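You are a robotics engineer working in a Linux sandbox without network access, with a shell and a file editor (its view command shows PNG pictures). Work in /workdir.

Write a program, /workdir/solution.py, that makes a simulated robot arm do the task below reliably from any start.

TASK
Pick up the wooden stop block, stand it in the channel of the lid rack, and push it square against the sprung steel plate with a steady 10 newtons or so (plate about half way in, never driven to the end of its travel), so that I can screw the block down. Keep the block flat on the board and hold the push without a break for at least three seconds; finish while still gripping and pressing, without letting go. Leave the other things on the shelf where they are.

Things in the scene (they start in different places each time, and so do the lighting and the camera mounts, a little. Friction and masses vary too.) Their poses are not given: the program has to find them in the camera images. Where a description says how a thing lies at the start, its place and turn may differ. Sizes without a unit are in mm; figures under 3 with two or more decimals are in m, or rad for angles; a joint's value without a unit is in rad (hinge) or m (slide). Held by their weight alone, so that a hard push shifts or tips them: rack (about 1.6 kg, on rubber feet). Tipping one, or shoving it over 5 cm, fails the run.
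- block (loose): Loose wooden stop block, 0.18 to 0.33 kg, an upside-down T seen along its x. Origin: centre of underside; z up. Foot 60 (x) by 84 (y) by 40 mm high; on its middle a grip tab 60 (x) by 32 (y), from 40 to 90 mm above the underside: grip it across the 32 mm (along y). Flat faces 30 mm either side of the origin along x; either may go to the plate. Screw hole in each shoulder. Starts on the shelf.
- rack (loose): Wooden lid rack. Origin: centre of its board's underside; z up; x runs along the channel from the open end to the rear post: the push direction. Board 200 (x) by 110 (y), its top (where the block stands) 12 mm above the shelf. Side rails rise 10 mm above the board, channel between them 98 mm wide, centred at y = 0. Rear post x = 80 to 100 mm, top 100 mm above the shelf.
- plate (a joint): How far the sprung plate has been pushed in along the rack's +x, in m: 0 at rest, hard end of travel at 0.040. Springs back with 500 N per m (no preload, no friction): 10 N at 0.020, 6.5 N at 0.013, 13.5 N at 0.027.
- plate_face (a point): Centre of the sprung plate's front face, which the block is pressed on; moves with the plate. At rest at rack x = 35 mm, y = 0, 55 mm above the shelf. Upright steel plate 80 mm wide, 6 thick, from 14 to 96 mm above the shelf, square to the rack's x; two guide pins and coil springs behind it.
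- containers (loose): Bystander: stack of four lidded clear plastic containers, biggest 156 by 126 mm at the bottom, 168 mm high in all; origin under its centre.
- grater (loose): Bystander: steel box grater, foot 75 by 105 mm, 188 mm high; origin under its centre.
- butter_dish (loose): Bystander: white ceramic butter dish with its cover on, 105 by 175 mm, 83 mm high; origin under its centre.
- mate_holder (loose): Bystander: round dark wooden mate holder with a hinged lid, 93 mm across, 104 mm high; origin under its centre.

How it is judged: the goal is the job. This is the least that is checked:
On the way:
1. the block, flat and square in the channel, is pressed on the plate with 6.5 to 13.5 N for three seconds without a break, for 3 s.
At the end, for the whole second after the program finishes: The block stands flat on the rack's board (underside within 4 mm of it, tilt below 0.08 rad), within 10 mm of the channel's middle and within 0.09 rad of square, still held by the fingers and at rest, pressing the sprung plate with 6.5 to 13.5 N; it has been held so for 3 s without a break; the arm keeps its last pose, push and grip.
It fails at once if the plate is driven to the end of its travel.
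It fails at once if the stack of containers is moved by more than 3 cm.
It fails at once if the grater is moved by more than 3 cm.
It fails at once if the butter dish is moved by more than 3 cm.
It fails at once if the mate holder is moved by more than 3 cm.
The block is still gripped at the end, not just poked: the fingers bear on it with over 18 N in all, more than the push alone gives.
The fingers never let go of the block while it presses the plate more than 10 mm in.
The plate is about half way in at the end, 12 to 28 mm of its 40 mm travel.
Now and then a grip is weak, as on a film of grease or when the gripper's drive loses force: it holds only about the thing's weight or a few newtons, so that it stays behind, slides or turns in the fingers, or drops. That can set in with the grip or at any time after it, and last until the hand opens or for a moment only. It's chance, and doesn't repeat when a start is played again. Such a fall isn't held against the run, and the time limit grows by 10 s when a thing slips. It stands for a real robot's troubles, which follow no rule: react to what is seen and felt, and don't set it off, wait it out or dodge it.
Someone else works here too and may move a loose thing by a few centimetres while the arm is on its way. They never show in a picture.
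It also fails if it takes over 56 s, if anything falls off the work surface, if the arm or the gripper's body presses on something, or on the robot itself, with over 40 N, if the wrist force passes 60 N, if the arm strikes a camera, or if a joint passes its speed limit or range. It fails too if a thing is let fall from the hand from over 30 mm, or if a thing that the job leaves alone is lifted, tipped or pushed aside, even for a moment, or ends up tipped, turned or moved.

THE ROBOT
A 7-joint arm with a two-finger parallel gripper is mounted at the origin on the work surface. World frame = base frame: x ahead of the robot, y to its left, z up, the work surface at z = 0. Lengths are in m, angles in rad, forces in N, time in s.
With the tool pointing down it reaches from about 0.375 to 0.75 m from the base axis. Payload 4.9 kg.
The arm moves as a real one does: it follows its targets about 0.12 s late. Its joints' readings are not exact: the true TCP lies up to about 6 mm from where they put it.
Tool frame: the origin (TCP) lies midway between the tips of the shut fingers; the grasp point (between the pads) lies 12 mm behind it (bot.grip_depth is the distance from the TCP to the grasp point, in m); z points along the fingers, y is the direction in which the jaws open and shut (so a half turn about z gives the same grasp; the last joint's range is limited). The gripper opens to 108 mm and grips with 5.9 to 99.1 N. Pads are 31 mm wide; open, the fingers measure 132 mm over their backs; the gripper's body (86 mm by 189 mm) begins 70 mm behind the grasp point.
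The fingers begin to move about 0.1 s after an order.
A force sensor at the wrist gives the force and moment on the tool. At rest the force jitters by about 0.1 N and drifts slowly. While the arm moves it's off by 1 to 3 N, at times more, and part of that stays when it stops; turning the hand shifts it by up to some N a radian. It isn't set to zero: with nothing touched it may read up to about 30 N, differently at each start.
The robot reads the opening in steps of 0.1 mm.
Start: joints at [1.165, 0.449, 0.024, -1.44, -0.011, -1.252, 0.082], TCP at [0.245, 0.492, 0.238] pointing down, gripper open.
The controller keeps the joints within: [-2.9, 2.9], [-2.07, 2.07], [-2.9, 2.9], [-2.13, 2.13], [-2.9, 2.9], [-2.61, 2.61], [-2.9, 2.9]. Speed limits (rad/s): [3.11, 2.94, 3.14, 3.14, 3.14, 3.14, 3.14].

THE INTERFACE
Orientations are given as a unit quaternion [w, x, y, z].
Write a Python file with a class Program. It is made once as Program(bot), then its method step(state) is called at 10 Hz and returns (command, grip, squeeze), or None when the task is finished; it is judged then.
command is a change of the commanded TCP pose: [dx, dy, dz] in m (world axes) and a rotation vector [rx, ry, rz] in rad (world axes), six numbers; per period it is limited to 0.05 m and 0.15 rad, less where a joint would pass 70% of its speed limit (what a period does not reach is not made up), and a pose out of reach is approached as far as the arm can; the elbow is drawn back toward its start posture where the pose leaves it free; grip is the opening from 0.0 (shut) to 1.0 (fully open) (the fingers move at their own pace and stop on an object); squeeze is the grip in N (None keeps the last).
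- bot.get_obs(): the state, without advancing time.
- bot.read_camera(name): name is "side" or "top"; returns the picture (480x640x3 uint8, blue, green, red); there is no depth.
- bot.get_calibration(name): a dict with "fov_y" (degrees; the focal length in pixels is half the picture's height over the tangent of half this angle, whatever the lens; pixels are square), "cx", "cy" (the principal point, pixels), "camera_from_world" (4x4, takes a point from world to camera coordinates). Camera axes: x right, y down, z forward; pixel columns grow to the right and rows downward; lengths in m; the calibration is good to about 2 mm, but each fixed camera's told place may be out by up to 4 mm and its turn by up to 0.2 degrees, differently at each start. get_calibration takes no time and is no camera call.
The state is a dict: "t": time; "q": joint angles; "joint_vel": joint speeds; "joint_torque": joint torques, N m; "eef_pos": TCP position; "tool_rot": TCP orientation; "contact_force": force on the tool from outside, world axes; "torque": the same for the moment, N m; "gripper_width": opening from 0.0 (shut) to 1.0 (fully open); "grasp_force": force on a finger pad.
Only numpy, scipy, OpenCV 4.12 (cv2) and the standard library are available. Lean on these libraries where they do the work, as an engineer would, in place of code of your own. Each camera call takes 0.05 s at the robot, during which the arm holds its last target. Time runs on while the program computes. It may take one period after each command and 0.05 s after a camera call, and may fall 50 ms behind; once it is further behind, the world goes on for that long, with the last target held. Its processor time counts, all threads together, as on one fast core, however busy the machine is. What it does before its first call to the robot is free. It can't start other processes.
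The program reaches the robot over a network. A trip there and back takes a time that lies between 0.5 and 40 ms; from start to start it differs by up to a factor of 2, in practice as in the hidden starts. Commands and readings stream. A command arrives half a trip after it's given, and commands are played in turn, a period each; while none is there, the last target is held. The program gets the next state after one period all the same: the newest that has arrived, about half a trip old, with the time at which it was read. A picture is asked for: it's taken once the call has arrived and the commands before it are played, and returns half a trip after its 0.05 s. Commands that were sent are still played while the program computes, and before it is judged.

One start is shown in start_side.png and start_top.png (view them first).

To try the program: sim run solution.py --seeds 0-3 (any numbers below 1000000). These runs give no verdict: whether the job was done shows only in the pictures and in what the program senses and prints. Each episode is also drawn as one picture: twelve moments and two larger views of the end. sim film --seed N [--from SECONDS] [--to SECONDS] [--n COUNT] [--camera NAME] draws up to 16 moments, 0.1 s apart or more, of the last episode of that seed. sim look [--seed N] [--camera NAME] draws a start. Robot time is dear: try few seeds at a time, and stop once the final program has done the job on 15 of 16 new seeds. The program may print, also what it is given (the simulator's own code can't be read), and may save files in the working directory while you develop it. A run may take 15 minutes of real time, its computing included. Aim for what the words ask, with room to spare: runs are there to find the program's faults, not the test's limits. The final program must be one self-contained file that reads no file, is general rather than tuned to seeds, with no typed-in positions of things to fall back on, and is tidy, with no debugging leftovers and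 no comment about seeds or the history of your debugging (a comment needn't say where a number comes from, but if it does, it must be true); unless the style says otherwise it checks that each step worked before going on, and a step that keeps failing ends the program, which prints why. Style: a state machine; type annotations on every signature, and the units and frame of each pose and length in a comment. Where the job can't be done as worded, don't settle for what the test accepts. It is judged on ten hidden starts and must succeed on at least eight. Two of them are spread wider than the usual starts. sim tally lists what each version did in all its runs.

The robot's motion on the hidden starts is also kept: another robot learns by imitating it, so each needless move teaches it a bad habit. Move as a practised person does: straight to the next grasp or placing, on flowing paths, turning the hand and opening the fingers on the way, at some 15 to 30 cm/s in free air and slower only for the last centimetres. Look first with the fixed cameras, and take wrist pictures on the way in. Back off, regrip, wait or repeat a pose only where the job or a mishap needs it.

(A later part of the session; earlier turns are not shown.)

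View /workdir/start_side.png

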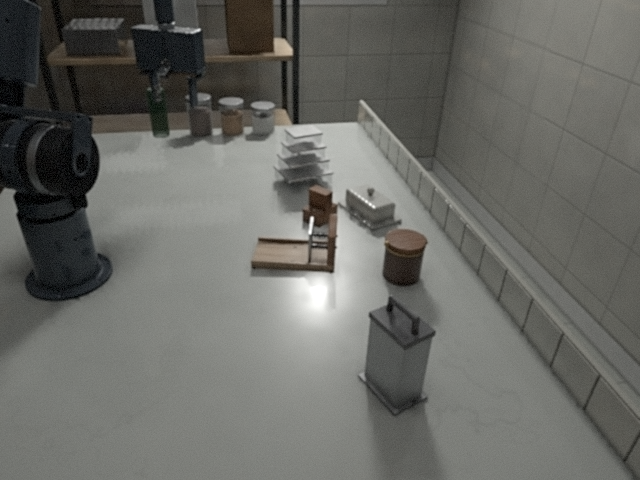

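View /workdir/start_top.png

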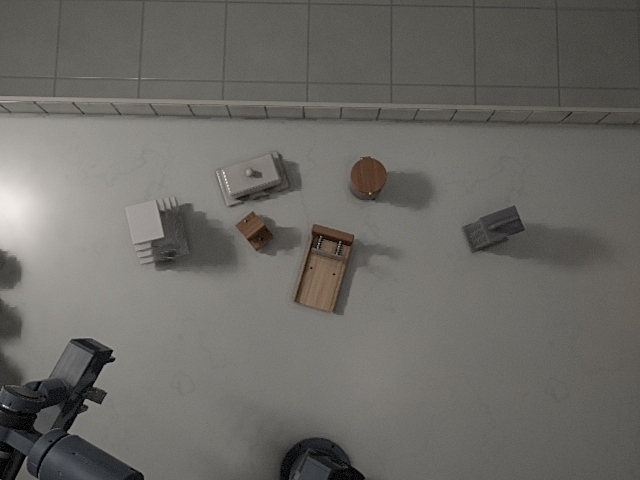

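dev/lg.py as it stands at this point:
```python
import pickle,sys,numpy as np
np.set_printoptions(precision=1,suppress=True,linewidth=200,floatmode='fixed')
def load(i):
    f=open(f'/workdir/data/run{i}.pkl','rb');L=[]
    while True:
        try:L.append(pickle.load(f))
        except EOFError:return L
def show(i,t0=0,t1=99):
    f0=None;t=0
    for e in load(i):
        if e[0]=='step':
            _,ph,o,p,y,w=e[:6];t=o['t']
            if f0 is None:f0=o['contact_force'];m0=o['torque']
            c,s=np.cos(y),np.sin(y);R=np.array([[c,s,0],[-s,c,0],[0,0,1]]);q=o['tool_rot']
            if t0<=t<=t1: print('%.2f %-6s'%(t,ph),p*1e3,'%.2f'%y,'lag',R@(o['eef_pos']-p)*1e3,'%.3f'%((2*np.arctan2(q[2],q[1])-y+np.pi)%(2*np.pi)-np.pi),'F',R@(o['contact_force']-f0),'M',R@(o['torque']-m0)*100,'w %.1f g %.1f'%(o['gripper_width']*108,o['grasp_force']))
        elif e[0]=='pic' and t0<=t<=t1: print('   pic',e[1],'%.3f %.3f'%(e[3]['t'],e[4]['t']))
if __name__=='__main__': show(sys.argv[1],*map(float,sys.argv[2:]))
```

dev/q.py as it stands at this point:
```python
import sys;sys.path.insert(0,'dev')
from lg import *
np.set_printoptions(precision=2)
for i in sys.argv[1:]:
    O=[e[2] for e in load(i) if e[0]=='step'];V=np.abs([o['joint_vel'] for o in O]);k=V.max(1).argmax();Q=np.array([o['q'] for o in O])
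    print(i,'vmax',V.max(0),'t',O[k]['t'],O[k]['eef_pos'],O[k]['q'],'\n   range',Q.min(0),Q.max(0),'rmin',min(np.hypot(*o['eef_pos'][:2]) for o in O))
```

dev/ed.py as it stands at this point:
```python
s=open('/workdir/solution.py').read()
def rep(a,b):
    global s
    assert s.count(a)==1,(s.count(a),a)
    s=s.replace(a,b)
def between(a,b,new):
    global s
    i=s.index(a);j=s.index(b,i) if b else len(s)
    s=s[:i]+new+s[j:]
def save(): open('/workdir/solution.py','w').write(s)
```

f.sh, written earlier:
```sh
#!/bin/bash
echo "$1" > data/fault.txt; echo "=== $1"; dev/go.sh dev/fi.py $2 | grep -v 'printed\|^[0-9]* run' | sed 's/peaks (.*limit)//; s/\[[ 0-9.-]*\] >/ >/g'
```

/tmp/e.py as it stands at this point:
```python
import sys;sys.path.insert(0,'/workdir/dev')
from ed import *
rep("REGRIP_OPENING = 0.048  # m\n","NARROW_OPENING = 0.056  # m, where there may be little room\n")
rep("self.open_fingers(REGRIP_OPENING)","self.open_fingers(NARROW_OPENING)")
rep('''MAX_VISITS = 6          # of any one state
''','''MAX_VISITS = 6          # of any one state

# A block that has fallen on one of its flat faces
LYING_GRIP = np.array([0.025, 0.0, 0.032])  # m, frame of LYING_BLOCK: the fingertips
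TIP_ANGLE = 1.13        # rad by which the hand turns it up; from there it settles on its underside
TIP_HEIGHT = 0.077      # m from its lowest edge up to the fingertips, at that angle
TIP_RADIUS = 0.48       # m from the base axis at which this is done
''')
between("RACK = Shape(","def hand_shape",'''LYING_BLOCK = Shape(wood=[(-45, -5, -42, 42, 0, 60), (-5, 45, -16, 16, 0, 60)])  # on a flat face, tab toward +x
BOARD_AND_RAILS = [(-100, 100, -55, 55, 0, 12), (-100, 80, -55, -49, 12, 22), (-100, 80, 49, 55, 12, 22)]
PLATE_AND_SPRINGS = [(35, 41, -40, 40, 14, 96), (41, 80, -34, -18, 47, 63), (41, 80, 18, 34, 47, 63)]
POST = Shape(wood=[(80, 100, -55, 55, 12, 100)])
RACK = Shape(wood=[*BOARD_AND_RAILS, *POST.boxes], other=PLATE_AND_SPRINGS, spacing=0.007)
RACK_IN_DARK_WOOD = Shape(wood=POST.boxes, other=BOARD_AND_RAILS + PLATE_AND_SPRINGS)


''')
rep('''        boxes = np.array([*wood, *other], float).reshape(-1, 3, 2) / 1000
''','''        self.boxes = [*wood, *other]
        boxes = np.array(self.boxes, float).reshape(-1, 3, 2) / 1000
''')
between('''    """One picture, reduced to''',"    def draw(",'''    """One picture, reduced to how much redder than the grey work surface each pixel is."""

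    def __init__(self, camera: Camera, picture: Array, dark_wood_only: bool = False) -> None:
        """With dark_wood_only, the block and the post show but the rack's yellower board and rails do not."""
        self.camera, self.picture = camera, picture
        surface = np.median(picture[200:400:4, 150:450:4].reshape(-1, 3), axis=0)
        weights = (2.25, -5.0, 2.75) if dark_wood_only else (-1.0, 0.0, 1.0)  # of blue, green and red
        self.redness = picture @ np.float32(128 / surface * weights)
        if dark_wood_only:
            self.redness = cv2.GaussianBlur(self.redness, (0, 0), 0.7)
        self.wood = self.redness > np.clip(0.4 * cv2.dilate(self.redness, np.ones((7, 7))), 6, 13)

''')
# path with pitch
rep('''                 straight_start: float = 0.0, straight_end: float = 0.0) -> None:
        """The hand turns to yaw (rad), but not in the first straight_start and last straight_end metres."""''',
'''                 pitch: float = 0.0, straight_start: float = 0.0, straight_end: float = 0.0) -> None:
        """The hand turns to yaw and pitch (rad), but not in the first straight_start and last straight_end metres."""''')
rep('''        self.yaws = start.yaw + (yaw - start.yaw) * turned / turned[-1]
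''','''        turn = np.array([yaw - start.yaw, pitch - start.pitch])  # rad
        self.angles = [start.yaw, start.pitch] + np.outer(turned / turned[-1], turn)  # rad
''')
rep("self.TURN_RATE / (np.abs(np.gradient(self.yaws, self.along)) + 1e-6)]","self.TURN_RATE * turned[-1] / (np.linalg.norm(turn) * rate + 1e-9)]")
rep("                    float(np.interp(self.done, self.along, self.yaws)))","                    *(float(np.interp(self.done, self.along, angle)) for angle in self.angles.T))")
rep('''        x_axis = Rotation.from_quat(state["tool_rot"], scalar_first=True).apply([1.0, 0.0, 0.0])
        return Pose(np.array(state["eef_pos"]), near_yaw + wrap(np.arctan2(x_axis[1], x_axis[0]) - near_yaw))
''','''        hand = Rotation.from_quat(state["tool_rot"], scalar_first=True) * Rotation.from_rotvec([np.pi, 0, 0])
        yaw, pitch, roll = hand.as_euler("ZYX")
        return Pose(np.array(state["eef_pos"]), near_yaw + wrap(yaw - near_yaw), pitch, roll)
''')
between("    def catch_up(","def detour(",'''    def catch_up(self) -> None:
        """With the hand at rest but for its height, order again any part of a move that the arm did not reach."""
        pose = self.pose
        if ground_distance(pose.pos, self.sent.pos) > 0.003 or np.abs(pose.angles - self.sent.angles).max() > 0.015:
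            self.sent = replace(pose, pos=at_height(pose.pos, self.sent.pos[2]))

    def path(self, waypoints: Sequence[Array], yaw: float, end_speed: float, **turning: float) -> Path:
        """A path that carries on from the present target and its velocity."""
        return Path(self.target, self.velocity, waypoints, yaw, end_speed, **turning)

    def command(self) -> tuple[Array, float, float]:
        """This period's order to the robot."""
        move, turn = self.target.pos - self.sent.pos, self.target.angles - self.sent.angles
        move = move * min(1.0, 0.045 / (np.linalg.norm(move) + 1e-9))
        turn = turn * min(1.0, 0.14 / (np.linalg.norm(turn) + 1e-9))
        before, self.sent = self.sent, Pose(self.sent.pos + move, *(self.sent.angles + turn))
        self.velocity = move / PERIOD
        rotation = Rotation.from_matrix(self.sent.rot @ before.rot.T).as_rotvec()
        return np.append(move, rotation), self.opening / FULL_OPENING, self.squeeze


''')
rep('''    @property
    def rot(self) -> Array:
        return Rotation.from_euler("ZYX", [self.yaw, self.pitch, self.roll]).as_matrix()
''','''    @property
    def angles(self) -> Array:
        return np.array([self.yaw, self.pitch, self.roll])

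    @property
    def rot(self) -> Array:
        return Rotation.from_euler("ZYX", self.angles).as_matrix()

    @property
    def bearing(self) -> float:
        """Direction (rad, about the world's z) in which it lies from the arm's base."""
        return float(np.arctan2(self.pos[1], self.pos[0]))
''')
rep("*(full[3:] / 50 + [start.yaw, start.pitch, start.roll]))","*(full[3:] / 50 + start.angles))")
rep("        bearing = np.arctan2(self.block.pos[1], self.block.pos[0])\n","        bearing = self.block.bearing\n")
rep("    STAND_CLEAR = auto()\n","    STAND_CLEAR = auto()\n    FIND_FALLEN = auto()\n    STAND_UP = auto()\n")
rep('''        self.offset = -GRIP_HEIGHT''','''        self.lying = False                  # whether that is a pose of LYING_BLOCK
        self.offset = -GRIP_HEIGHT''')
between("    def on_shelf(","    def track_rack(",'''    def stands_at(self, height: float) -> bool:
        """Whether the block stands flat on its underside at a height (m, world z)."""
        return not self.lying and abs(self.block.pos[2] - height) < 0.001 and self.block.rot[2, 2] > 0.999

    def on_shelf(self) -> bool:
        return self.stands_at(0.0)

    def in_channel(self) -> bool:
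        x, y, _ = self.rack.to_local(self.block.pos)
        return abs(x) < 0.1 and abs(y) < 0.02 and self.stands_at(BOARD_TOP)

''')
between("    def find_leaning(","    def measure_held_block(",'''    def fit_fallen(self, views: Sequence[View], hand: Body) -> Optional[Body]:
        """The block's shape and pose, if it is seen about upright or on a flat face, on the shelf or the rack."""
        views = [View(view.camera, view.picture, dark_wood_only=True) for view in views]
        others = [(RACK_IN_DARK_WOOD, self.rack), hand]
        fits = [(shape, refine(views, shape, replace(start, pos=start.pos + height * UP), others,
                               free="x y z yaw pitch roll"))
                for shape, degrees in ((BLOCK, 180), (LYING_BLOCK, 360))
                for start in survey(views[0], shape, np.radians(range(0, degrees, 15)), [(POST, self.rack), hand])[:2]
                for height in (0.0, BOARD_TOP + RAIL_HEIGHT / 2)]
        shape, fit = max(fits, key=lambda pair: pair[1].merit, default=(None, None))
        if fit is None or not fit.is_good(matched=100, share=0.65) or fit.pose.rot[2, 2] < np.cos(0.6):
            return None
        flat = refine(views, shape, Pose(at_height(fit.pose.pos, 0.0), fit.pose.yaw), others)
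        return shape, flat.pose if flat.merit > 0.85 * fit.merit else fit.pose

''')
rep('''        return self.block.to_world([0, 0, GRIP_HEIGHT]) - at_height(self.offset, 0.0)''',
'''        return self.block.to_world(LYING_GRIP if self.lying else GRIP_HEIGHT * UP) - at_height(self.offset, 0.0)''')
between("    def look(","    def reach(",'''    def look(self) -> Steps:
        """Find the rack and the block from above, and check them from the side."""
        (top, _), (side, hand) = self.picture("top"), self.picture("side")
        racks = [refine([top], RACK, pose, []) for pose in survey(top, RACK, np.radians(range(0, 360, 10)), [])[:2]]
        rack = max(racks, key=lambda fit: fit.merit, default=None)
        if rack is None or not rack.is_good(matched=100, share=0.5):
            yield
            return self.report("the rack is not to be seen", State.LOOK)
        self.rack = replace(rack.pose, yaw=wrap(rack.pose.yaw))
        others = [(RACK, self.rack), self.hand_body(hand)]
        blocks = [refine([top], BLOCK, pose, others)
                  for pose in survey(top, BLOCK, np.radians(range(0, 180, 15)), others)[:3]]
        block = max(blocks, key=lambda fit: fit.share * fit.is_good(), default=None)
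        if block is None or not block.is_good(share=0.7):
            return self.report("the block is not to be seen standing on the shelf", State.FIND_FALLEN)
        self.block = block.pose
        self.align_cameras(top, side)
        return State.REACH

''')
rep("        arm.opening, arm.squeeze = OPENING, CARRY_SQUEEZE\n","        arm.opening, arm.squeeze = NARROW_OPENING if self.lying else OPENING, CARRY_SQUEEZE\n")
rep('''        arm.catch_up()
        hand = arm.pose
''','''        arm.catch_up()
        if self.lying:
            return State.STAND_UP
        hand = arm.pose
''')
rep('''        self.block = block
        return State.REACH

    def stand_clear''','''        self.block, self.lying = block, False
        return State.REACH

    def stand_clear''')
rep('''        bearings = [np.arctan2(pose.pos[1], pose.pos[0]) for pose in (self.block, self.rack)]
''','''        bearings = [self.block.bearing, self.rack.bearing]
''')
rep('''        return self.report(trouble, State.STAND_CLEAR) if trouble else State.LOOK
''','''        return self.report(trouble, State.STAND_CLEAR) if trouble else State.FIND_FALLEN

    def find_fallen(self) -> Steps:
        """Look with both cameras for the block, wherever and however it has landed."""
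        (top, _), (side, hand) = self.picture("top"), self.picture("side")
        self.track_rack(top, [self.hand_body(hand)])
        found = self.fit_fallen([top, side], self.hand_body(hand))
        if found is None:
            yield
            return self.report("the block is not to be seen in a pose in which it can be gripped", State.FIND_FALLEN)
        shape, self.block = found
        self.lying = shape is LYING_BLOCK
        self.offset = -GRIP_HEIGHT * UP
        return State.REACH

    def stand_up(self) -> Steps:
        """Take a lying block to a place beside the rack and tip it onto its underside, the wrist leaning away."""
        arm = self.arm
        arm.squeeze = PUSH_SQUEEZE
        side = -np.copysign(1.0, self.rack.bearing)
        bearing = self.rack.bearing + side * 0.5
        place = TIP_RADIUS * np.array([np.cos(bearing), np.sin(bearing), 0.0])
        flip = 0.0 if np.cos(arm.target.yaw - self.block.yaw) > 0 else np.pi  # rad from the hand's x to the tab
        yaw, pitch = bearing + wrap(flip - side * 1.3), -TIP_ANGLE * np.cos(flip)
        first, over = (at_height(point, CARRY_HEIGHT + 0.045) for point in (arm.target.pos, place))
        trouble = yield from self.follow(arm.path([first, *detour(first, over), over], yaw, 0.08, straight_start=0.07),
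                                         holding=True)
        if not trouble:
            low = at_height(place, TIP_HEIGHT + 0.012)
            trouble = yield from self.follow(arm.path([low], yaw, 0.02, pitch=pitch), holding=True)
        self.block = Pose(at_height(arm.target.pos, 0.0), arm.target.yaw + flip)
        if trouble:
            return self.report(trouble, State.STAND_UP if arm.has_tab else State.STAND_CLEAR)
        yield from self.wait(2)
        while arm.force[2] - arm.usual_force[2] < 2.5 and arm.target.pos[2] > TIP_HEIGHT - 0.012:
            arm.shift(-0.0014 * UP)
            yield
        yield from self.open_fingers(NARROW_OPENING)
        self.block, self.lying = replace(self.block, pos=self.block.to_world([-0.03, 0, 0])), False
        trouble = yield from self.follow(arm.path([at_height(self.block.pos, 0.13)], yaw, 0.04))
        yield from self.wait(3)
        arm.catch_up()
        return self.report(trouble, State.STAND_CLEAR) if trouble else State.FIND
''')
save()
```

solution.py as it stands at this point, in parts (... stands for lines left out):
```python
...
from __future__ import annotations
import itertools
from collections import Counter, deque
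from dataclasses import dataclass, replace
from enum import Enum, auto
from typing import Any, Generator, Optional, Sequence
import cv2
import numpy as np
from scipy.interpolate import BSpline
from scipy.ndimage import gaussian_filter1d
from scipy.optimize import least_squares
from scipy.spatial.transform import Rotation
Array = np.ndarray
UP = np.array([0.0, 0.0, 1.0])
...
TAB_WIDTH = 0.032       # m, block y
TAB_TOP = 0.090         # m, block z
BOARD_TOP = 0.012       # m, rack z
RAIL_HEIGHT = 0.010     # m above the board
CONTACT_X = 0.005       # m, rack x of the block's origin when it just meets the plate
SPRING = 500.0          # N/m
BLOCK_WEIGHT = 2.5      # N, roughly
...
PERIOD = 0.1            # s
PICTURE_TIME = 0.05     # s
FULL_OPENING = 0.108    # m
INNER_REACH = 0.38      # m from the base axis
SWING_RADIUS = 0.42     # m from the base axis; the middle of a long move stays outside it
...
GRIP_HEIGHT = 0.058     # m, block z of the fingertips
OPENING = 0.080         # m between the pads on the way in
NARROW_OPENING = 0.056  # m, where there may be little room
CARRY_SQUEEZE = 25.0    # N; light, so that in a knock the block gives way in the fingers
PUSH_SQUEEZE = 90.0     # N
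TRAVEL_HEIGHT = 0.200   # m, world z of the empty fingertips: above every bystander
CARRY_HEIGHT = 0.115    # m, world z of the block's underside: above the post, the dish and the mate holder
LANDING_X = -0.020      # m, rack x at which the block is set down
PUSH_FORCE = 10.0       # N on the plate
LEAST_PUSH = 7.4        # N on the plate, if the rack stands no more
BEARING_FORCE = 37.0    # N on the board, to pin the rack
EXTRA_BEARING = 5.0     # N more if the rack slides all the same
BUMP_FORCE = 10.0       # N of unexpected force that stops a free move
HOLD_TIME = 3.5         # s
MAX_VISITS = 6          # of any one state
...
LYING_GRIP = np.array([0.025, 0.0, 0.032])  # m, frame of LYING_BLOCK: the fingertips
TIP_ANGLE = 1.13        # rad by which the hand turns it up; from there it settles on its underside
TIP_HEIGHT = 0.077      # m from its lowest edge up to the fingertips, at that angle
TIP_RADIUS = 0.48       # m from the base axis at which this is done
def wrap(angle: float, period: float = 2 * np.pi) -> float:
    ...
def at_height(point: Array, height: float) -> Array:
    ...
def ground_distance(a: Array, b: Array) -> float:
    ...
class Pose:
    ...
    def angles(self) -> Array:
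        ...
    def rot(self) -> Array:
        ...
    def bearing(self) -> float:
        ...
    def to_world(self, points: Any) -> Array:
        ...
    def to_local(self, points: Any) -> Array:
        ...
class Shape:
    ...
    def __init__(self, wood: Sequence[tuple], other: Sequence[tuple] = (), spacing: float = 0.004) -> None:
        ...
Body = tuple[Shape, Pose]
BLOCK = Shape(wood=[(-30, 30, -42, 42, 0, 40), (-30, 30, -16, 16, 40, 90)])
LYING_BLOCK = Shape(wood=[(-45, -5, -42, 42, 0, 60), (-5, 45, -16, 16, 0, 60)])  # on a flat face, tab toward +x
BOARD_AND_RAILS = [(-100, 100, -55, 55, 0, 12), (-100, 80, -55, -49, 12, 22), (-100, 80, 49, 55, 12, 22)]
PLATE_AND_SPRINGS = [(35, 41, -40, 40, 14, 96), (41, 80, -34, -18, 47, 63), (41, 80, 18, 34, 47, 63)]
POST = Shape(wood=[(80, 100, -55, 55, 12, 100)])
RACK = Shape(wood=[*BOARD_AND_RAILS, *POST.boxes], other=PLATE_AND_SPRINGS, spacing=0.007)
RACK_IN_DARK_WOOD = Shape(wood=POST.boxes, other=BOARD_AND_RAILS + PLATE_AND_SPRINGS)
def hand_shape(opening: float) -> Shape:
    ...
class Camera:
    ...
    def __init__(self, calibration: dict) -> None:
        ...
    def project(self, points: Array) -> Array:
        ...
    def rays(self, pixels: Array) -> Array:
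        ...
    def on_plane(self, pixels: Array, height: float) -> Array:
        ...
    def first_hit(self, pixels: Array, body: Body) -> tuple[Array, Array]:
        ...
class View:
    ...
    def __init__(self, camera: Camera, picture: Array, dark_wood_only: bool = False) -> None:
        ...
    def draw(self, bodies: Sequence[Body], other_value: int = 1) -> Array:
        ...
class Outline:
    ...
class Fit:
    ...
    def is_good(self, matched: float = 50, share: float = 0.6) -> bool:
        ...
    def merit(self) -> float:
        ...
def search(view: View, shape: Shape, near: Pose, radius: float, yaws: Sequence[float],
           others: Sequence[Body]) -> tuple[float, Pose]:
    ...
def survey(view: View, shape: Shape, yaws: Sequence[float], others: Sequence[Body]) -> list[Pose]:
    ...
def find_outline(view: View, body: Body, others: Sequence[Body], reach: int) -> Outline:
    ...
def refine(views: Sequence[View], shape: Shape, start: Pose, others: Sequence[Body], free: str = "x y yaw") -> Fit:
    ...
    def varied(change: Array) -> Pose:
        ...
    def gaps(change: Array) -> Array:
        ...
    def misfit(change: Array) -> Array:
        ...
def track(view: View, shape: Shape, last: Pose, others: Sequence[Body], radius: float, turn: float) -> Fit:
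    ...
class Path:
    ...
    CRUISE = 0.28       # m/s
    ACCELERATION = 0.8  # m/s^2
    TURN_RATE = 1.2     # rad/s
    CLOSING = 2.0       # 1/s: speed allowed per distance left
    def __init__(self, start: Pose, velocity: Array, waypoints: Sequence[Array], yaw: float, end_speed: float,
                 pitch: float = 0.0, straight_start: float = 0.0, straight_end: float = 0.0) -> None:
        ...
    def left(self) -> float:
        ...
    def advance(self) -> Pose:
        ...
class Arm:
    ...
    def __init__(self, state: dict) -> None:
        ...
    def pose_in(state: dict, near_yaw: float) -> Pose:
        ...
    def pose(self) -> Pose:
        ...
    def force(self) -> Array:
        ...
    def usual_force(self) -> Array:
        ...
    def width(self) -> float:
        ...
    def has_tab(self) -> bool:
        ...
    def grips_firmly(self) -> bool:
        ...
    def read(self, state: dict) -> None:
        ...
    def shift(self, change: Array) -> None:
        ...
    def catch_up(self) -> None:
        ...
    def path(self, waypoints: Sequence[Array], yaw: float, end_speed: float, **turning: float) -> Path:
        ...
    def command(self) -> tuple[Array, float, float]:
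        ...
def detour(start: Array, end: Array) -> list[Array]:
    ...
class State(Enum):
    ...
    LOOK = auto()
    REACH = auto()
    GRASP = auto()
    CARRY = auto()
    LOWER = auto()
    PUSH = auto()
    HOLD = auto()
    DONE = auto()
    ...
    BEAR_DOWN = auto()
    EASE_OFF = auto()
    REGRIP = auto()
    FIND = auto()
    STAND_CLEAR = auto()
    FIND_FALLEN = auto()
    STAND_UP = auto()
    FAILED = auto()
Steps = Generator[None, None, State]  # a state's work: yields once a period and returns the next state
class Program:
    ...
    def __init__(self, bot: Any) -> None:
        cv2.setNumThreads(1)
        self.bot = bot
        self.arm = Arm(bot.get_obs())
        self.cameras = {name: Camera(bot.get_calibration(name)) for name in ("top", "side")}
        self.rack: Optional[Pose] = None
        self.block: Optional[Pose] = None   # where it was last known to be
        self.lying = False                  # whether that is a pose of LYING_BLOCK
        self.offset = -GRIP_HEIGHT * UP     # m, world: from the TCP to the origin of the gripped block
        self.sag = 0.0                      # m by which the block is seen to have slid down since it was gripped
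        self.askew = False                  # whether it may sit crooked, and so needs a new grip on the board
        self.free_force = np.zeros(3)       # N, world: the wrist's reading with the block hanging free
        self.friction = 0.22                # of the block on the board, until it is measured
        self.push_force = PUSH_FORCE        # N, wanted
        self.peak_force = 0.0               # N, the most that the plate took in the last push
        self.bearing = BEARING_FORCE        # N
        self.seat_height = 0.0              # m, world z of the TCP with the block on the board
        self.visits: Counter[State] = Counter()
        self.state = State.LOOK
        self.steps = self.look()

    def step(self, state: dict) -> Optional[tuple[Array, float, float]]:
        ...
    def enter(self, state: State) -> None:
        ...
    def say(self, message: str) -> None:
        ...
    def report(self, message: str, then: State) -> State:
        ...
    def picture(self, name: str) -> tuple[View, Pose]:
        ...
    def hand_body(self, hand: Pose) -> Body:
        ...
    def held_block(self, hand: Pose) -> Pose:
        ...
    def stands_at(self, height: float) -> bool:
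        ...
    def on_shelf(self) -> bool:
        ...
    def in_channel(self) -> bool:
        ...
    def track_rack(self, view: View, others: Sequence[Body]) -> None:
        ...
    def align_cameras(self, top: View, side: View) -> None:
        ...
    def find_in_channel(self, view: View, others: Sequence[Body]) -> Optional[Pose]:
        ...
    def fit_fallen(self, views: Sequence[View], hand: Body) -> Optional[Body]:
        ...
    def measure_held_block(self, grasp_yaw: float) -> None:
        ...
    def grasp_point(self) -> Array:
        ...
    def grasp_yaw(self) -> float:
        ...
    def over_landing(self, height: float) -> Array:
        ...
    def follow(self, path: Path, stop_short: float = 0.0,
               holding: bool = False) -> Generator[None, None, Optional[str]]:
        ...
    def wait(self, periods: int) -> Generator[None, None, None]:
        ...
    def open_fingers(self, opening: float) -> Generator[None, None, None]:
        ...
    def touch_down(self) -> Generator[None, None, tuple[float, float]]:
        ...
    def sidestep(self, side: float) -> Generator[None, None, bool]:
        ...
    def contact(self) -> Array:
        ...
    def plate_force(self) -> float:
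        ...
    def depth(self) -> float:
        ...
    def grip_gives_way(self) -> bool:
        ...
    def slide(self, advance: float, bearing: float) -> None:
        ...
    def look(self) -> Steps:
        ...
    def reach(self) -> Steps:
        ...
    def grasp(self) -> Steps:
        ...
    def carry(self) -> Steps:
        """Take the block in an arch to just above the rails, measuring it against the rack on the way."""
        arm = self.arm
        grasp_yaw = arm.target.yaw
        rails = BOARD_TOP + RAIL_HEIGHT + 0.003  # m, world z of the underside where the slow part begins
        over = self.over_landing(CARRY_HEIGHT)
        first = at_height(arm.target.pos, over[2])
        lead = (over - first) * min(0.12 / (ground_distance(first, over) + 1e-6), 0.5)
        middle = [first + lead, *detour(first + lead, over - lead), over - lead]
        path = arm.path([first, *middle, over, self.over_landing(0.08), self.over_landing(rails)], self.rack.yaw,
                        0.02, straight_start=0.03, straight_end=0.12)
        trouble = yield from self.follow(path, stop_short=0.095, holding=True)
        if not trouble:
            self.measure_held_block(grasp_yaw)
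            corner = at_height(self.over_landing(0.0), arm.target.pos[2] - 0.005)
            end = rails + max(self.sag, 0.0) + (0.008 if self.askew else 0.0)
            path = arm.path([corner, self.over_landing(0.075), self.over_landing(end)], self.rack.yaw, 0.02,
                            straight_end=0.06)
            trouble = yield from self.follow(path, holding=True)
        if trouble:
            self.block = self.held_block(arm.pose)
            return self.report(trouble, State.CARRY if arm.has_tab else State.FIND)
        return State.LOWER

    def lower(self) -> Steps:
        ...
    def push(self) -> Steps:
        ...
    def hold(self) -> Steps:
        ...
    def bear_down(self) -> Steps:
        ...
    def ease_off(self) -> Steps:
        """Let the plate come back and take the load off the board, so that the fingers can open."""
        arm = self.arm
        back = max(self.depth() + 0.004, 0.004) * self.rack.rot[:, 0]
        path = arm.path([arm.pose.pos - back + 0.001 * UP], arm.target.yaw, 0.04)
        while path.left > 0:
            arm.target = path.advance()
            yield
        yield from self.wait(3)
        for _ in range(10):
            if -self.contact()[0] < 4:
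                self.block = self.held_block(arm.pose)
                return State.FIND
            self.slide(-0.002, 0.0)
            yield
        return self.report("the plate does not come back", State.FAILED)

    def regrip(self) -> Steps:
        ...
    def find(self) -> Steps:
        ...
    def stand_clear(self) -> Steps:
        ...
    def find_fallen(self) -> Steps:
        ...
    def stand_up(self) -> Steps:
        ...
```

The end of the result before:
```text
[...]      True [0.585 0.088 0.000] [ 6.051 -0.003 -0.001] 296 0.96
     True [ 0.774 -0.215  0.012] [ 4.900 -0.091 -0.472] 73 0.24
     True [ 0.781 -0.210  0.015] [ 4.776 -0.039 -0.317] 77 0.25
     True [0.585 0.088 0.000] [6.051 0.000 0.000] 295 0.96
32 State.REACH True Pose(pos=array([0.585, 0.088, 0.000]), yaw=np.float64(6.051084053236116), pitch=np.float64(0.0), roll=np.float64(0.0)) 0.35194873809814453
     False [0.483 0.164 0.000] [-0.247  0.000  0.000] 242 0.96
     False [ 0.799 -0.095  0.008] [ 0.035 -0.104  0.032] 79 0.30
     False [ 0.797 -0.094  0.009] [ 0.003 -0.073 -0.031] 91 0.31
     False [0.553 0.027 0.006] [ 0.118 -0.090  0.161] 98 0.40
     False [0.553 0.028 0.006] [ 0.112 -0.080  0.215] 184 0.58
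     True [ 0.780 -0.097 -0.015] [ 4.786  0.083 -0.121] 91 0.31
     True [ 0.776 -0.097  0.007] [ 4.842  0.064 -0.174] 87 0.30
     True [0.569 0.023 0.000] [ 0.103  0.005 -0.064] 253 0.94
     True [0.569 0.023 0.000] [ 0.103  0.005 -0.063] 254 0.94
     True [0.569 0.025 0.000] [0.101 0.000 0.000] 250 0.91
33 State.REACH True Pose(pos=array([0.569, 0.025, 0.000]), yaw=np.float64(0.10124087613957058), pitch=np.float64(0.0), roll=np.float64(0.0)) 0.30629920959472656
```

```bash
cd /workdir && dev/f.sh "dict(kind='open',state='CARRY',n=10,len=2,w=.035)" 31,33
```

```text
=== dict(kind='open',state='CARRY',n=10,len=2,w=.035)
seed 31: ran (11.58 s, 0.17 s of it while the program computed)
  : {'wrist_N': 32.23, 'joint_speed': 0.42}; upsets: ['block was moved 18 mm at 2.7 s']
       FAULT at 5.7 [ 82. -94. 116.]
    6.1 s, CARRY: the grip gave way
    7.0 s, CARRY: bumped into something
    7.8 s, CARRY: bumped into something
    8.6 s, CARRY: bumped into something
    9.4 s, CARRY: bumped into something
    10.2 s, CARRY: bumped into something
    10.2 s, CARRY: giving up, as CARRY was tried 6 times
       0.0 REACH > 4.3 GRASP > 4.7 CARRY > 10.2 FAILED
      END rack moved [ 0.4 -0.3] depth 40.5 seen 40.4 (29 0.32) mu 0.220 [-2.9  1.3 13. ]
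seed 33: ran (30.85 s, 0.59 s of it while the program computed)
  : {'wrist_N': 48.06, 'joint_speed': 0.56}; upsets: ['block was moved 18 mm at 2.7 s']
       FAULT at 5.6 [ 149. -173.  116.]
    6.0 s, CARRY: the grip gave way
    6.3 s, CARRY: the grip gave way
    7.1 s, FIND: the block is not to be made out from the side
    29.4 s, HOLD: held 9.3 N on the plate for 3.5 s, bearing down with 36 N
       0.0 REACH > 4.2 GRASP > 4.6 CARRY > 6.3 FIND > 7.1 STAND_CLEAR > 8.7 REACH > 11.9 GRASP > 12.1 STAND_UP > 17.8 FIND > 18.1 REACH > 19.1 GRASP > 19.5 CARRY > 22.6 LOWER > 23.6 PUSH > 25.8 HOLD > 29.4 DONE
      END rack moved [ 0.3 -0.7] depth 20.9 seen 22.1 (23 0.55) mu 0.174 [-15.6   1.1  36.2]
seed 31 drawn, picture: /workdir/pics/film_108_31.png
seed 33 drawn, picture: /workdir/pics/film_108_33.png
```

```bash
cd /workdir && python3 dev/lg.py 31 5.5 8 | cut -c1-170; python3 dev/q.py 33; python3 dev/lg.py 33 15 18.2 | cut -c1-170; sim film --seed 33 --from 11.5 --to 19 --n 16 --camera side;  sim film --seed 31 --from 5.6 --to 7.1 --n 16 --camera side
```

```text
5.58 CARRY  [554.3 -56.5 172.5] 0.24 lag [ 25.5 -39.4  -3.9] 0.268 F [ 0.2 -0.0 -0.9] M [-5.2 -2.3  7.8] w 32.1 g 25.0
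5.68 CARRY  [537.5 -40.5 172.5] 0.12 lag [ 34.1 -41.3   0.6] 0.285 F [-0.1 -0.6 -2.1] M [-5.6 -1.8  9.1] w 32.1 g 25.0
5.78 CARRY  [517.7 -21.6 172.5] 0.01 lag [ 43.8 -43.0   1.1] 0.281 F [ 1.8 -1.0 -2.1] M [-4.3 -0.6  9.9] w 32.1 g 25.0
5.88 CARRY  [517.7 -21.6 178.8] 0.01 lag [ 28.0 -27.5  -5.0] 0.164 F [-0.6 -1.1  0.1] M [-3.9 -1.3 11.4] w 34.2 g 0.0
5.98 CARRY  [517.7 -21.6 178.8] 0.01 lag [ 10.4 -10.4  -4.6] 0.060 F [-3.2  0.7 -1.4] M [13.2 16.0 10.8] w 34.9 g 0.0
6.08 CARRY  [516.5 -20.4 175.2] 0.01 lag [ 3.1 -1.7  3.3] 0.019 F [-1.4  2.0 -3.1] M [16.4 39.6 12.8] w 32.0 g 24.8
6.18 CARRY  [509.4 -13.6 172.6] 0.01 lag [ 9.9 -7.3  8.0] 0.006 F [ 0.4 -0.4 -2.7] M [-0.2 -4.4 12.5] w 32.0 g 24.8
6.28 CARRY  [496.3  -1.0 172.5] 0.01 lag [ 21.1 -20.3   5.0] 0.001 F [ 1.5 -1.4 -3.1] M [-11.0  -6.6  13.9] w 32.0 g 24.8
6.38 CARRY  [519.7 -25.0 175.0] 0.01 lag [-5.7  5.6 -0.0] -0.003 F [ 0.4 -4.8 21.7] M [-76.8 -30.7   8.9] w 31.8 g 25.0
6.48 CARRY  [519.7 -25.0 175.0] 0.01 lag [-15.7  14.4  -1.5] -0.003 F [-4.2  2.4 -0.4] M [25.8 51.1 12.4] w 31.8 g 25.0
6.58 CARRY  [519.7 -25.0 175.0] 0.01 lag [-9.7 11.9  0.6] 0.005 F [-2.0  1.4 -2.6] M [20.3  5.2 13.0] w 31.8 g 25.0
6.68 CARRY  [519.7 -25.0 175.0] 0.01 lag [0.1 1.1 0.4] -0.003 F [-1.5  2.8 15.2] M [139.2  29.4  23.9] w 31.8 g 25.0
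6.78 CARRY  [519.7 -25.0 175.0] 0.01 lag [ 0.4 -1.3 -0.1] -0.004 F [-3.2  3.7 17.0] M [150.7  59.0  23.0] w 31.8 g 25.0
6.88 CARRY  [519.7 -25.0 175.0] 0.01 lag [ 0.8 -1.0  0.2] -0.002 F [-3.0  2.4 12.1] M [101.1  69.9  20.4] w 31.8 g 25.0
6.98 CARRY  [517.3 -22.6 173.2] 0.01 lag [ 3.1 -3.4  1.9] -0.002 F [-3.1  2.2 12.5] M [96.0 69.5 18.9] w 31.8 g 25.0
7.08 CARRY  [508.9 -14.2 172.5] 0.01 lag [ 11.2 -11.8   2.6] -0.002 F [-2.8  1.8 14.1] M [84.1 64.4 18.2] w 31.8 g 25.0
7.18 CARRY  [525.1 -31.3 175.3] 0.01 lag [-5.6  5.7 -0.5] -0.003 F [-2.0 -1.6 25.7] M [ 2.0 33.0 13.5] w 31.8 g 25.0
7.28 CARRY  [525.1 -31.3 175.3] 0.01 lag [-9.8  8.3 -0.6] -0.004 F [-3.4 -2.7 15.5] M [-55.9  42.8   7.8] w 31.8 g 25.0
7.38 CARRY  [525.1 -31.3 175.3] 0.01 lag [-6.8  6.5  0.3] 0.000 F [-3.1  2.9  4.2] M [58.0 72.6 18.3] w 31.8 g 25.0
7.48 CARRY  [525.1 -31.3 175.3] 0.01 lag [-0.2  0.4  0.0] -0.003 F [-2.8  3.9 14.1] M [133.5  81.3  23.6] w 31.8 g 25.1
7.58 CARRY  [525.1 -31.3 175.3] 0.01 lag [ 0.0 -1.1 -0.2] -0.003 F [-3.7  3.8 16.5] M [149.6  92.9  24.9] w 31.8 g 25.2
7.68 CARRY  [525.1 -31.3 175.3] 0.01 lag [ 0.4 -0.9 -0.1] -0.002 F [-3.6  3.2 12.6] M [120.4 102.1  22.9] w 31.8 g 25.1
7.78 CARRY  [522.8 -28.9 173.4] 0.01 lag [ 2.9 -3.3  1.9] -0.002 F [-3.7  2.9 12.8] M [113.4 103.4  22.6] w 31.8 g 25.1
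7.88 CARRY  [514.4 -20.4 172.6] 0.01 lag [ 10.9 -11.8   2.6] -0.002 F [-3.4  2.3 14.5] M [101.1  95.6  22.0] w 31.8 g 25.1
7.98 CARRY  [530.3 -37.5 175.4] 0.01 lag [-5.5  5.7 -0.6] -0.003 F [-2.8 -0.8 27.7] M [25.9 68.3 18.2] w 31.8 g 25.1
33 vmax [1.26 0.91 0.54 0.54 1.37 0.62 1.75] t 14.0833 [ 0.47 -0.08  0.14] [-0.50  0.38  0.23 -1.87  0.32 -0.88 -1.63] 
   range [-1.09  0.23 -0.40 -1.89 -0.09 -1.25 -2.52] [ 1.17  0.88  0.42 -1.29  0.85 -0.72  1.11] rmin 0.4200804977906213
15.08 STAND_UP [472.9 -82.0  89.0] 1.13 lag [-0.3 -0.2  0.6] -0.000 F [-0.3  0.2 -2.6] M [  3.9 169.8   1.3] w 31.8 g 89.5
15.18 STAND_UP [472.9 -82.0  87.6] 1.13 lag [ 0.2 -0.3  2.1] 0.001 F [-0.4  0.2 -2.3] M [  3.0 164.5  -0.3] w 31.8 g 89.5
15.28 STAND_UP [472.9 -82.0  86.2] 1.13 lag [-0.0 -0.4  3.5] 0.002 F [-0.3  0.2 -1.9] M [  1.3 162.4   0.8] w 31.8 g 89.5
15.38 STAND_UP [472.9 -82.0  84.8] 1.13 lag [-0.1 -0.4  4.1] 0.002 F [-0.2  0.1 -2.2] M [  3.7 165.0   0.6] w 31.8 g 89.5
15.48 STAND_UP [472.9 -82.0  83.4] 1.13 lag [ 0.0 -0.2  4.0] 0.001 F [-0.3  0.4 -2.5] M [  3.8 164.5   0.1] w 31.8 g 89.5
15.58 STAND_UP [472.9 -82.0  82.0] 1.13 lag [0.1 0.1 3.8] 0.001 F [-0.0 -0.1 -2.4] M [  3.2 165.9   1.5] w 31.8 g 89.5
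15.68 STAND_UP [472.9 -82.0  80.6] 1.13 lag [0.1 0.1 3.7] 0.000 F [-0.4  0.1 -2.5] M [  3.2 164.9   0.5] w 31.8 g 89.5
15.78 STAND_UP [472.9 -82.0  79.2] 1.13 lag [0.1 0.0 3.6] 0.000 F [-0.5  0.1 -2.2] M [  3.8 164.8   1.4] w 31.8 g 89.5
15.88 STAND_UP [472.9 -82.0  77.8] 1.13 lag [0.1 0.0 3.6] 0.000 F [-0.4  0.1 -2.4] M [  2.1 165.0   1.3] w 31.8 g 89.5
15.98 STAND_UP [472.9 -82.0  76.4] 1.13 lag [ 0.0 -0.0  3.5] -0.000 F [-0.1  0.0 -2.5] M [  4.1 165.7   0.6] w 31.8 g 89.5
16.08 STAND_UP [472.9 -82.0  76.4] 1.13 lag [ 0.6 -0.1  3.3] -0.000 F [-2.4  0.5  9.9] M [  6.2 -52.9   2.1] w 31.8 g 89.5
16.18 STAND_UP [472.9 -82.0  76.4] 1.13 lag [ 1.1 -0.3  3.0] -0.001 F [-2.3 -0.5 12.8] M [  25.5 -122.4   -9.7] w 32.1 g 25.0
16.28 STAND_UP [472.9 -82.0  76.4] 1.13 lag [ 0.5 -0.5  1.0] -0.001 F [-0.5 -0.4 -0.2] M [  2.9 126.2  -0.8] w 36.6 g 0.0
16.38 STAND_UP [472.0 -83.9  80.2] 1.13 lag [ 2.3 -0.3 -3.7] -0.001 F [-0.4  0.3 -0.1] M [  3.7 119.3  -0.3] w 48.6 g 0.0
16.48 STAND_UP [470.4 -87.4  87.1] 1.13 lag [  6.0  -0.2 -10.8] -0.001 F [-0.5  0.1 -0.8] M [  3.5 124.1   0.3] w 55.1 g 0.0
16.58 STAND_UP [469.1 -90.1  92.4] 1.13 lag [  7.5   0.1 -15.3] -0.006 F [-0.4  0.2 -1.3] M [  3.8 128.6  -0.2] w 55.9 g 0.0
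16.68 STAND_UP [468.0 -92.4  97.0] 1.13 lag [  6.3   0.9 -17.1] -0.011 F [-1.1  0.3  0.3] M [  4.1 124.5   2.0] w 56.0 g 0.0
16.78 STAND_UP [466.9 -94.6 101.4] 1.13 lag [  5.3   0.4 -14.3] -0.006 F [-1.0  0.1 -0.3] M [  3.2 104.5  -0.8] w 56.0 g 0.0
16.88 STAND_UP [465.9 -96.8 105.8] 1.13 lag [  5.3   0.0 -12.0] -0.002 F [-1.1  1.2  0.6] M [ 2.8 91.1 -1.2] w 56.0 g 0.0
16.98 STAND_UP [464.8 -99.1 110.2] 1.13 lag [  5.4   0.3 -11.5] -0.000 F [-1.4  0.3  1.2] M [ 2.6 80.4 -0.7] w 56.0 g 0.0
17.08 STAND_UP [ 463.7 -101.5  114.9] 1.13 lag [  5.6   0.7 -11.7] -0.000 F [-0.4  0.4  0.8] M [-2.0 67.5 -1.4] w 56.0 g 0.0
17.18 STAND_UP [ 462.5 -104.1  120.2] 1.13 lag [  6.2   1.7 -12.8] -0.000 F [-0.5  0.3  0.1] M [ 3.2 53.5  2.8] w 56.0 g 0.0
17.28 STAND_UP [ 461.3 -106.6  125.1] 1.13 lag [  6.7   1.9 -13.0] 0.000 F [-0.8  0.6  0.1] M [ 0.5 40.0 -1.1] w 56.0 g 0.0
17.38 STAND_UP [ 460.1 -109.1  130.0] 1.13 lag [  7.1   1.7 -12.7] 0.002 F [-0.3 -0.4  0.7] M [ 1.0 25.6 -0.6] w 56.0 g 0.0
17.48 STAND_UP [ 460.1 -109.1  130.0] 1.13 lag [ 5.9  1.3 -7.1] 0.006 F [0.0 0.7 0.4] M [4.1 9.3 1.5] w 56.0 g 0.0
17.58 STAND_UP [ 460.1 -109.1  130.0] 1.13 lag [ 4.7  0.9 -2.0] 0.008 F [-0.4 -0.4  0.2] M [ 3.6 -0.9  0.8] w 56.0 g 0.0
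17.68 STAND_UP [ 460.1 -109.1  130.0] 1.13 lag [3.6 0.4 0.2] 0.007 F [ 0.3 -0.1 -0.0] M [ 3.4 -3.1  0.6] w 56.0 g 0.0
17.78 FIND   [ 460.1 -109.1  130.0] 1.13 lag [1.4 0.2 0.3] 0.002 F [0.0 0.2 0.1] M [3.0 0.5 2.3] w 56.0 g 0.0
17.88 FIND   [ 460.1 -109.1  130.0] 1.13 lag [-0.2 -0.1  0.1] -0.001 F [-0.3 -0.1  0.5] M [2.8 2.8 0.7] w 56.0 g 0.0
17.98 FIND   [ 460.1 -109.1  130.0] 1.13 lag [-0.7 -0.2  0.1] -0.002 F [0.0 0.2 0.0] M [2.6 0.9 0.8] w 60.5 g 0.0
   pic side 18.083 18.175
18.08 REACH  [ 460.8 -109.3  125.7] 1.13 lag [-0.9  0.5  4.4] -0.003 F [-0.0  0.0 -0.1] M [2.6 1.1 0.3] w 72.6 g 0.0
picture: /workdir/pics/part_0_33.png
picture: /workdir/pics/part_1_31.png
```

View /workdir/pics/part_0_33.png

View /workdir/pics/part_1_31.png

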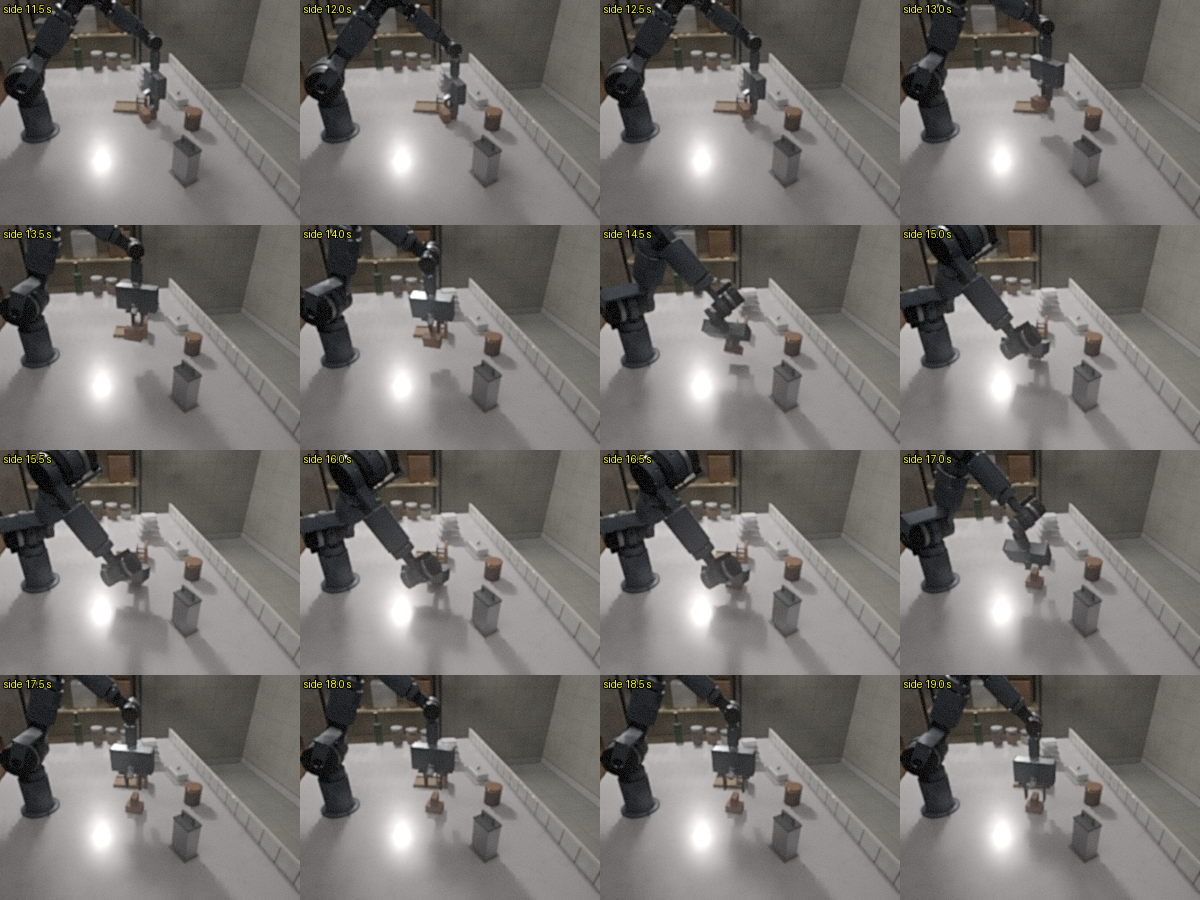

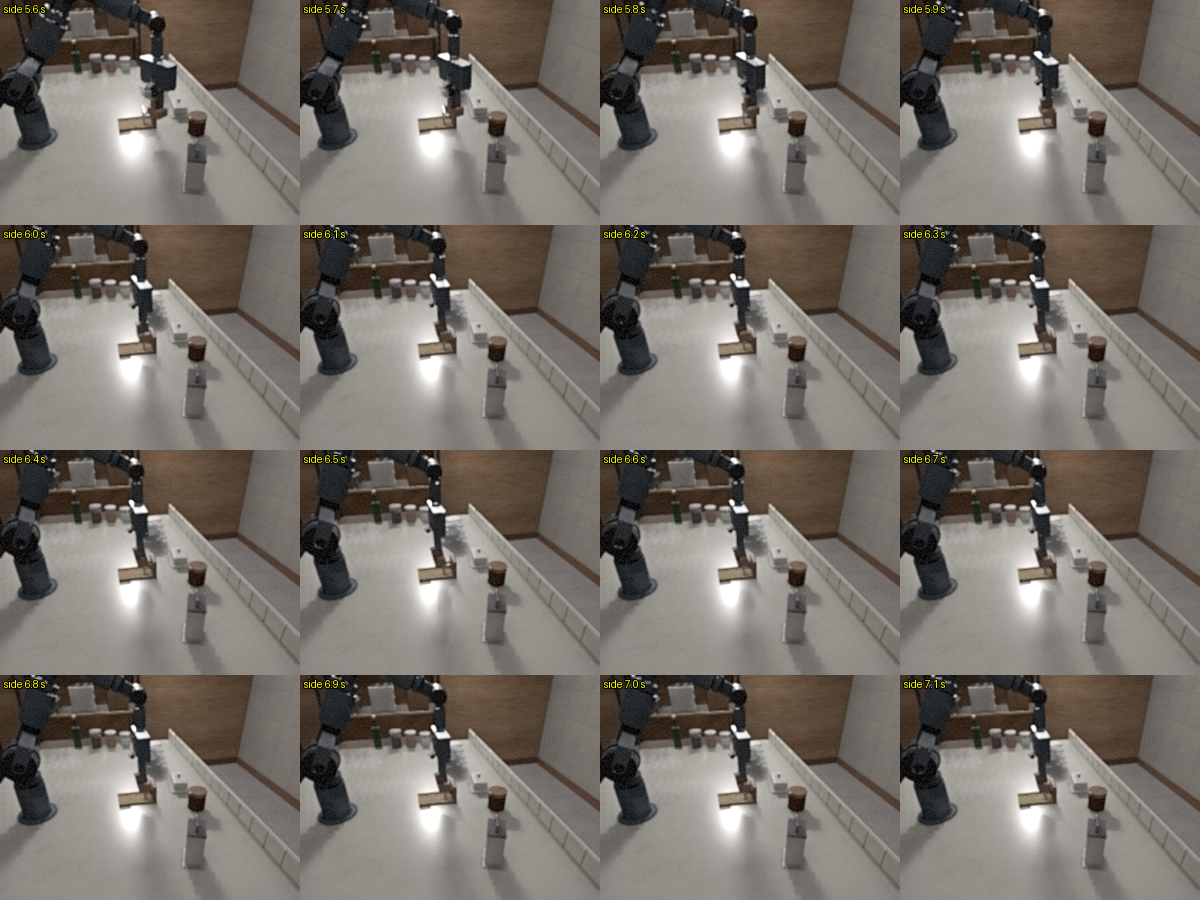

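```bash
cd /workdir && cat > /tmp/e.py <<'EOF'
import sys;sys.path.insert(0,'/workdir/dev')
from ed import *
rep("        over = self.over_landing(CARRY_HEIGHT)\n","        over = self.over_landing(CARRY_HEIGHT + (TAB_TOP - GRIP_HEIGHT if self.askew else 0.0))\n")
rep('''            self.block = self.held_block(arm.pose)
            return self.report(trouble, State.CARRY''','''            self.block, self.askew = self.held_block(arm.pose), True
            return self.report(trouble, State.CARRY''')
rep("# whether it may sit crooked, and so needs a new grip on the board","# whether it may hang low or crooked, and so needs a new grip")
rep("at_height(self.block.pos, 0.13)], yaw, 0.04))","at_height(self.block.pos, 0.13)], yaw, 0.08))")
save()
EOF
python3 /tmp/e.py; dev/f.sh "dict(kind='open',state='CARRY',n=10,len=2,w=.035)" 31; dev/f.sh "dict(kind='open',state='CARRY',when='abs(b[1])<.01 and b[2]<.085',len=2,w=.035)" 34,36
```

```text
=== dict(kind='open',state='CARRY',n=10,len=2,w=.035)
seed 31: ran (21.49 s, 0.33 s of it while the program computed)
  : {'wrist_N': 50.7, 'joint_speed': 0.42}; upsets: ['block was moved 18 mm at 2.7 s']
       FAULT at 5.7 [ 82. -94. 116.]
    6.1 s, CARRY: the grip gave way
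    7.0 s, CARRY: the block has slid 22 mm and turned -0.21 rad in the fingers
    9.4 s, LOWER: the block needs a new grip (it landed 30 mm early)
    15.8 s, HOLD: the push has fallen to 8.3 N
    20.1 s, HOLD: held 9.3 N on the plate for 3.5 s, bearing down with 46 N
       0.0 REACH > 4.3 GRASP > 4.7 CARRY > 7.9 LOWER > 9.4 FIND > 10.5 REACH > 11.7 GRASP > 12.1 PUSH > 14.2 HOLD > 15.8 BEAR_DOWN > 16.1 PUSH > 16.4 HOLD > 20.1 DONE
      END rack moved [1.3 0.1] depth 21.5 seen 21.9 (30 0.76) mu 0.286 [-22.5   0.5  45.7]
seed 31 drawn, picture: /workdir/pics/film_109_31.png
=== dict(kind='open',state='CARRY',when='abs(b[1])<.01 and b[2]<.085',len=2,w=.035)
seed 34: ran (18.04 s, 0.28 s of it while the program computed)
  : {'wrist_N': 49.34, 'joint_speed': 0.17}
       FAULT at 6.2 [-20.   1.  77.]
    6.6 s, CARRY: the grip gave way
    6.9 s, CARRY: the grip gave way
    12.1 s, HOLD: the push has fallen to 7.6 N
    16.6 s, HOLD: held 8.1 N on the plate for 3.5 s, bearing down with 42 N
       0.0 REACH > 3.3 GRASP > 3.7 CARRY > 6.9 FIND > 8.2 REACH > 9.4 GRASP > 9.8 PUSH > 11.6 HOLD > 12.1 BEAR_DOWN > 12.4 PUSH > 12.8 HOLD > 16.6 DONE
      END rack moved [ 2.2 -0.1] depth 20.3 seen 15.7 (31 0.96) mu 0.163 [-14.8   0.4  41.9]
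seed 36: ran (21.87 s, 0.32 s of it while the program computed)
  : {'wrist_N': 46.86, 'joint_speed': 0.3}
       FAULT at 6.8 [-20.   1.  76.]
    7.2 s, CARRY: the grip gave way
    7.5 s, CARRY: the grip gave way
    16.0 s, HOLD: the push has fallen to 7.9 N
    20.5 s, HOLD: held 9.3 N on the plate for 3.5 s, bearing down with 45 N
       0.0 REACH > 3.4 GRASP > 3.8 CARRY > 7.5 FIND > 8.8 REACH > 10.1 GRASP > 10.5 PUSH > 12.4 HOLD > 16.0 BEAR_DOWN > 16.5 PUSH > 16.8 HOLD > 20.5 DONE
      END rack moved [0.7 0. ] depth 21.2 seen 22.5 (20 0.87) mu 0.249 [-20.2   0.6  45.1]
seed 34 drawn, picture: /workdir/pics/film_111_34.png
seed 36 drawn, picture: /workdir/pics/film_111_36.png
```

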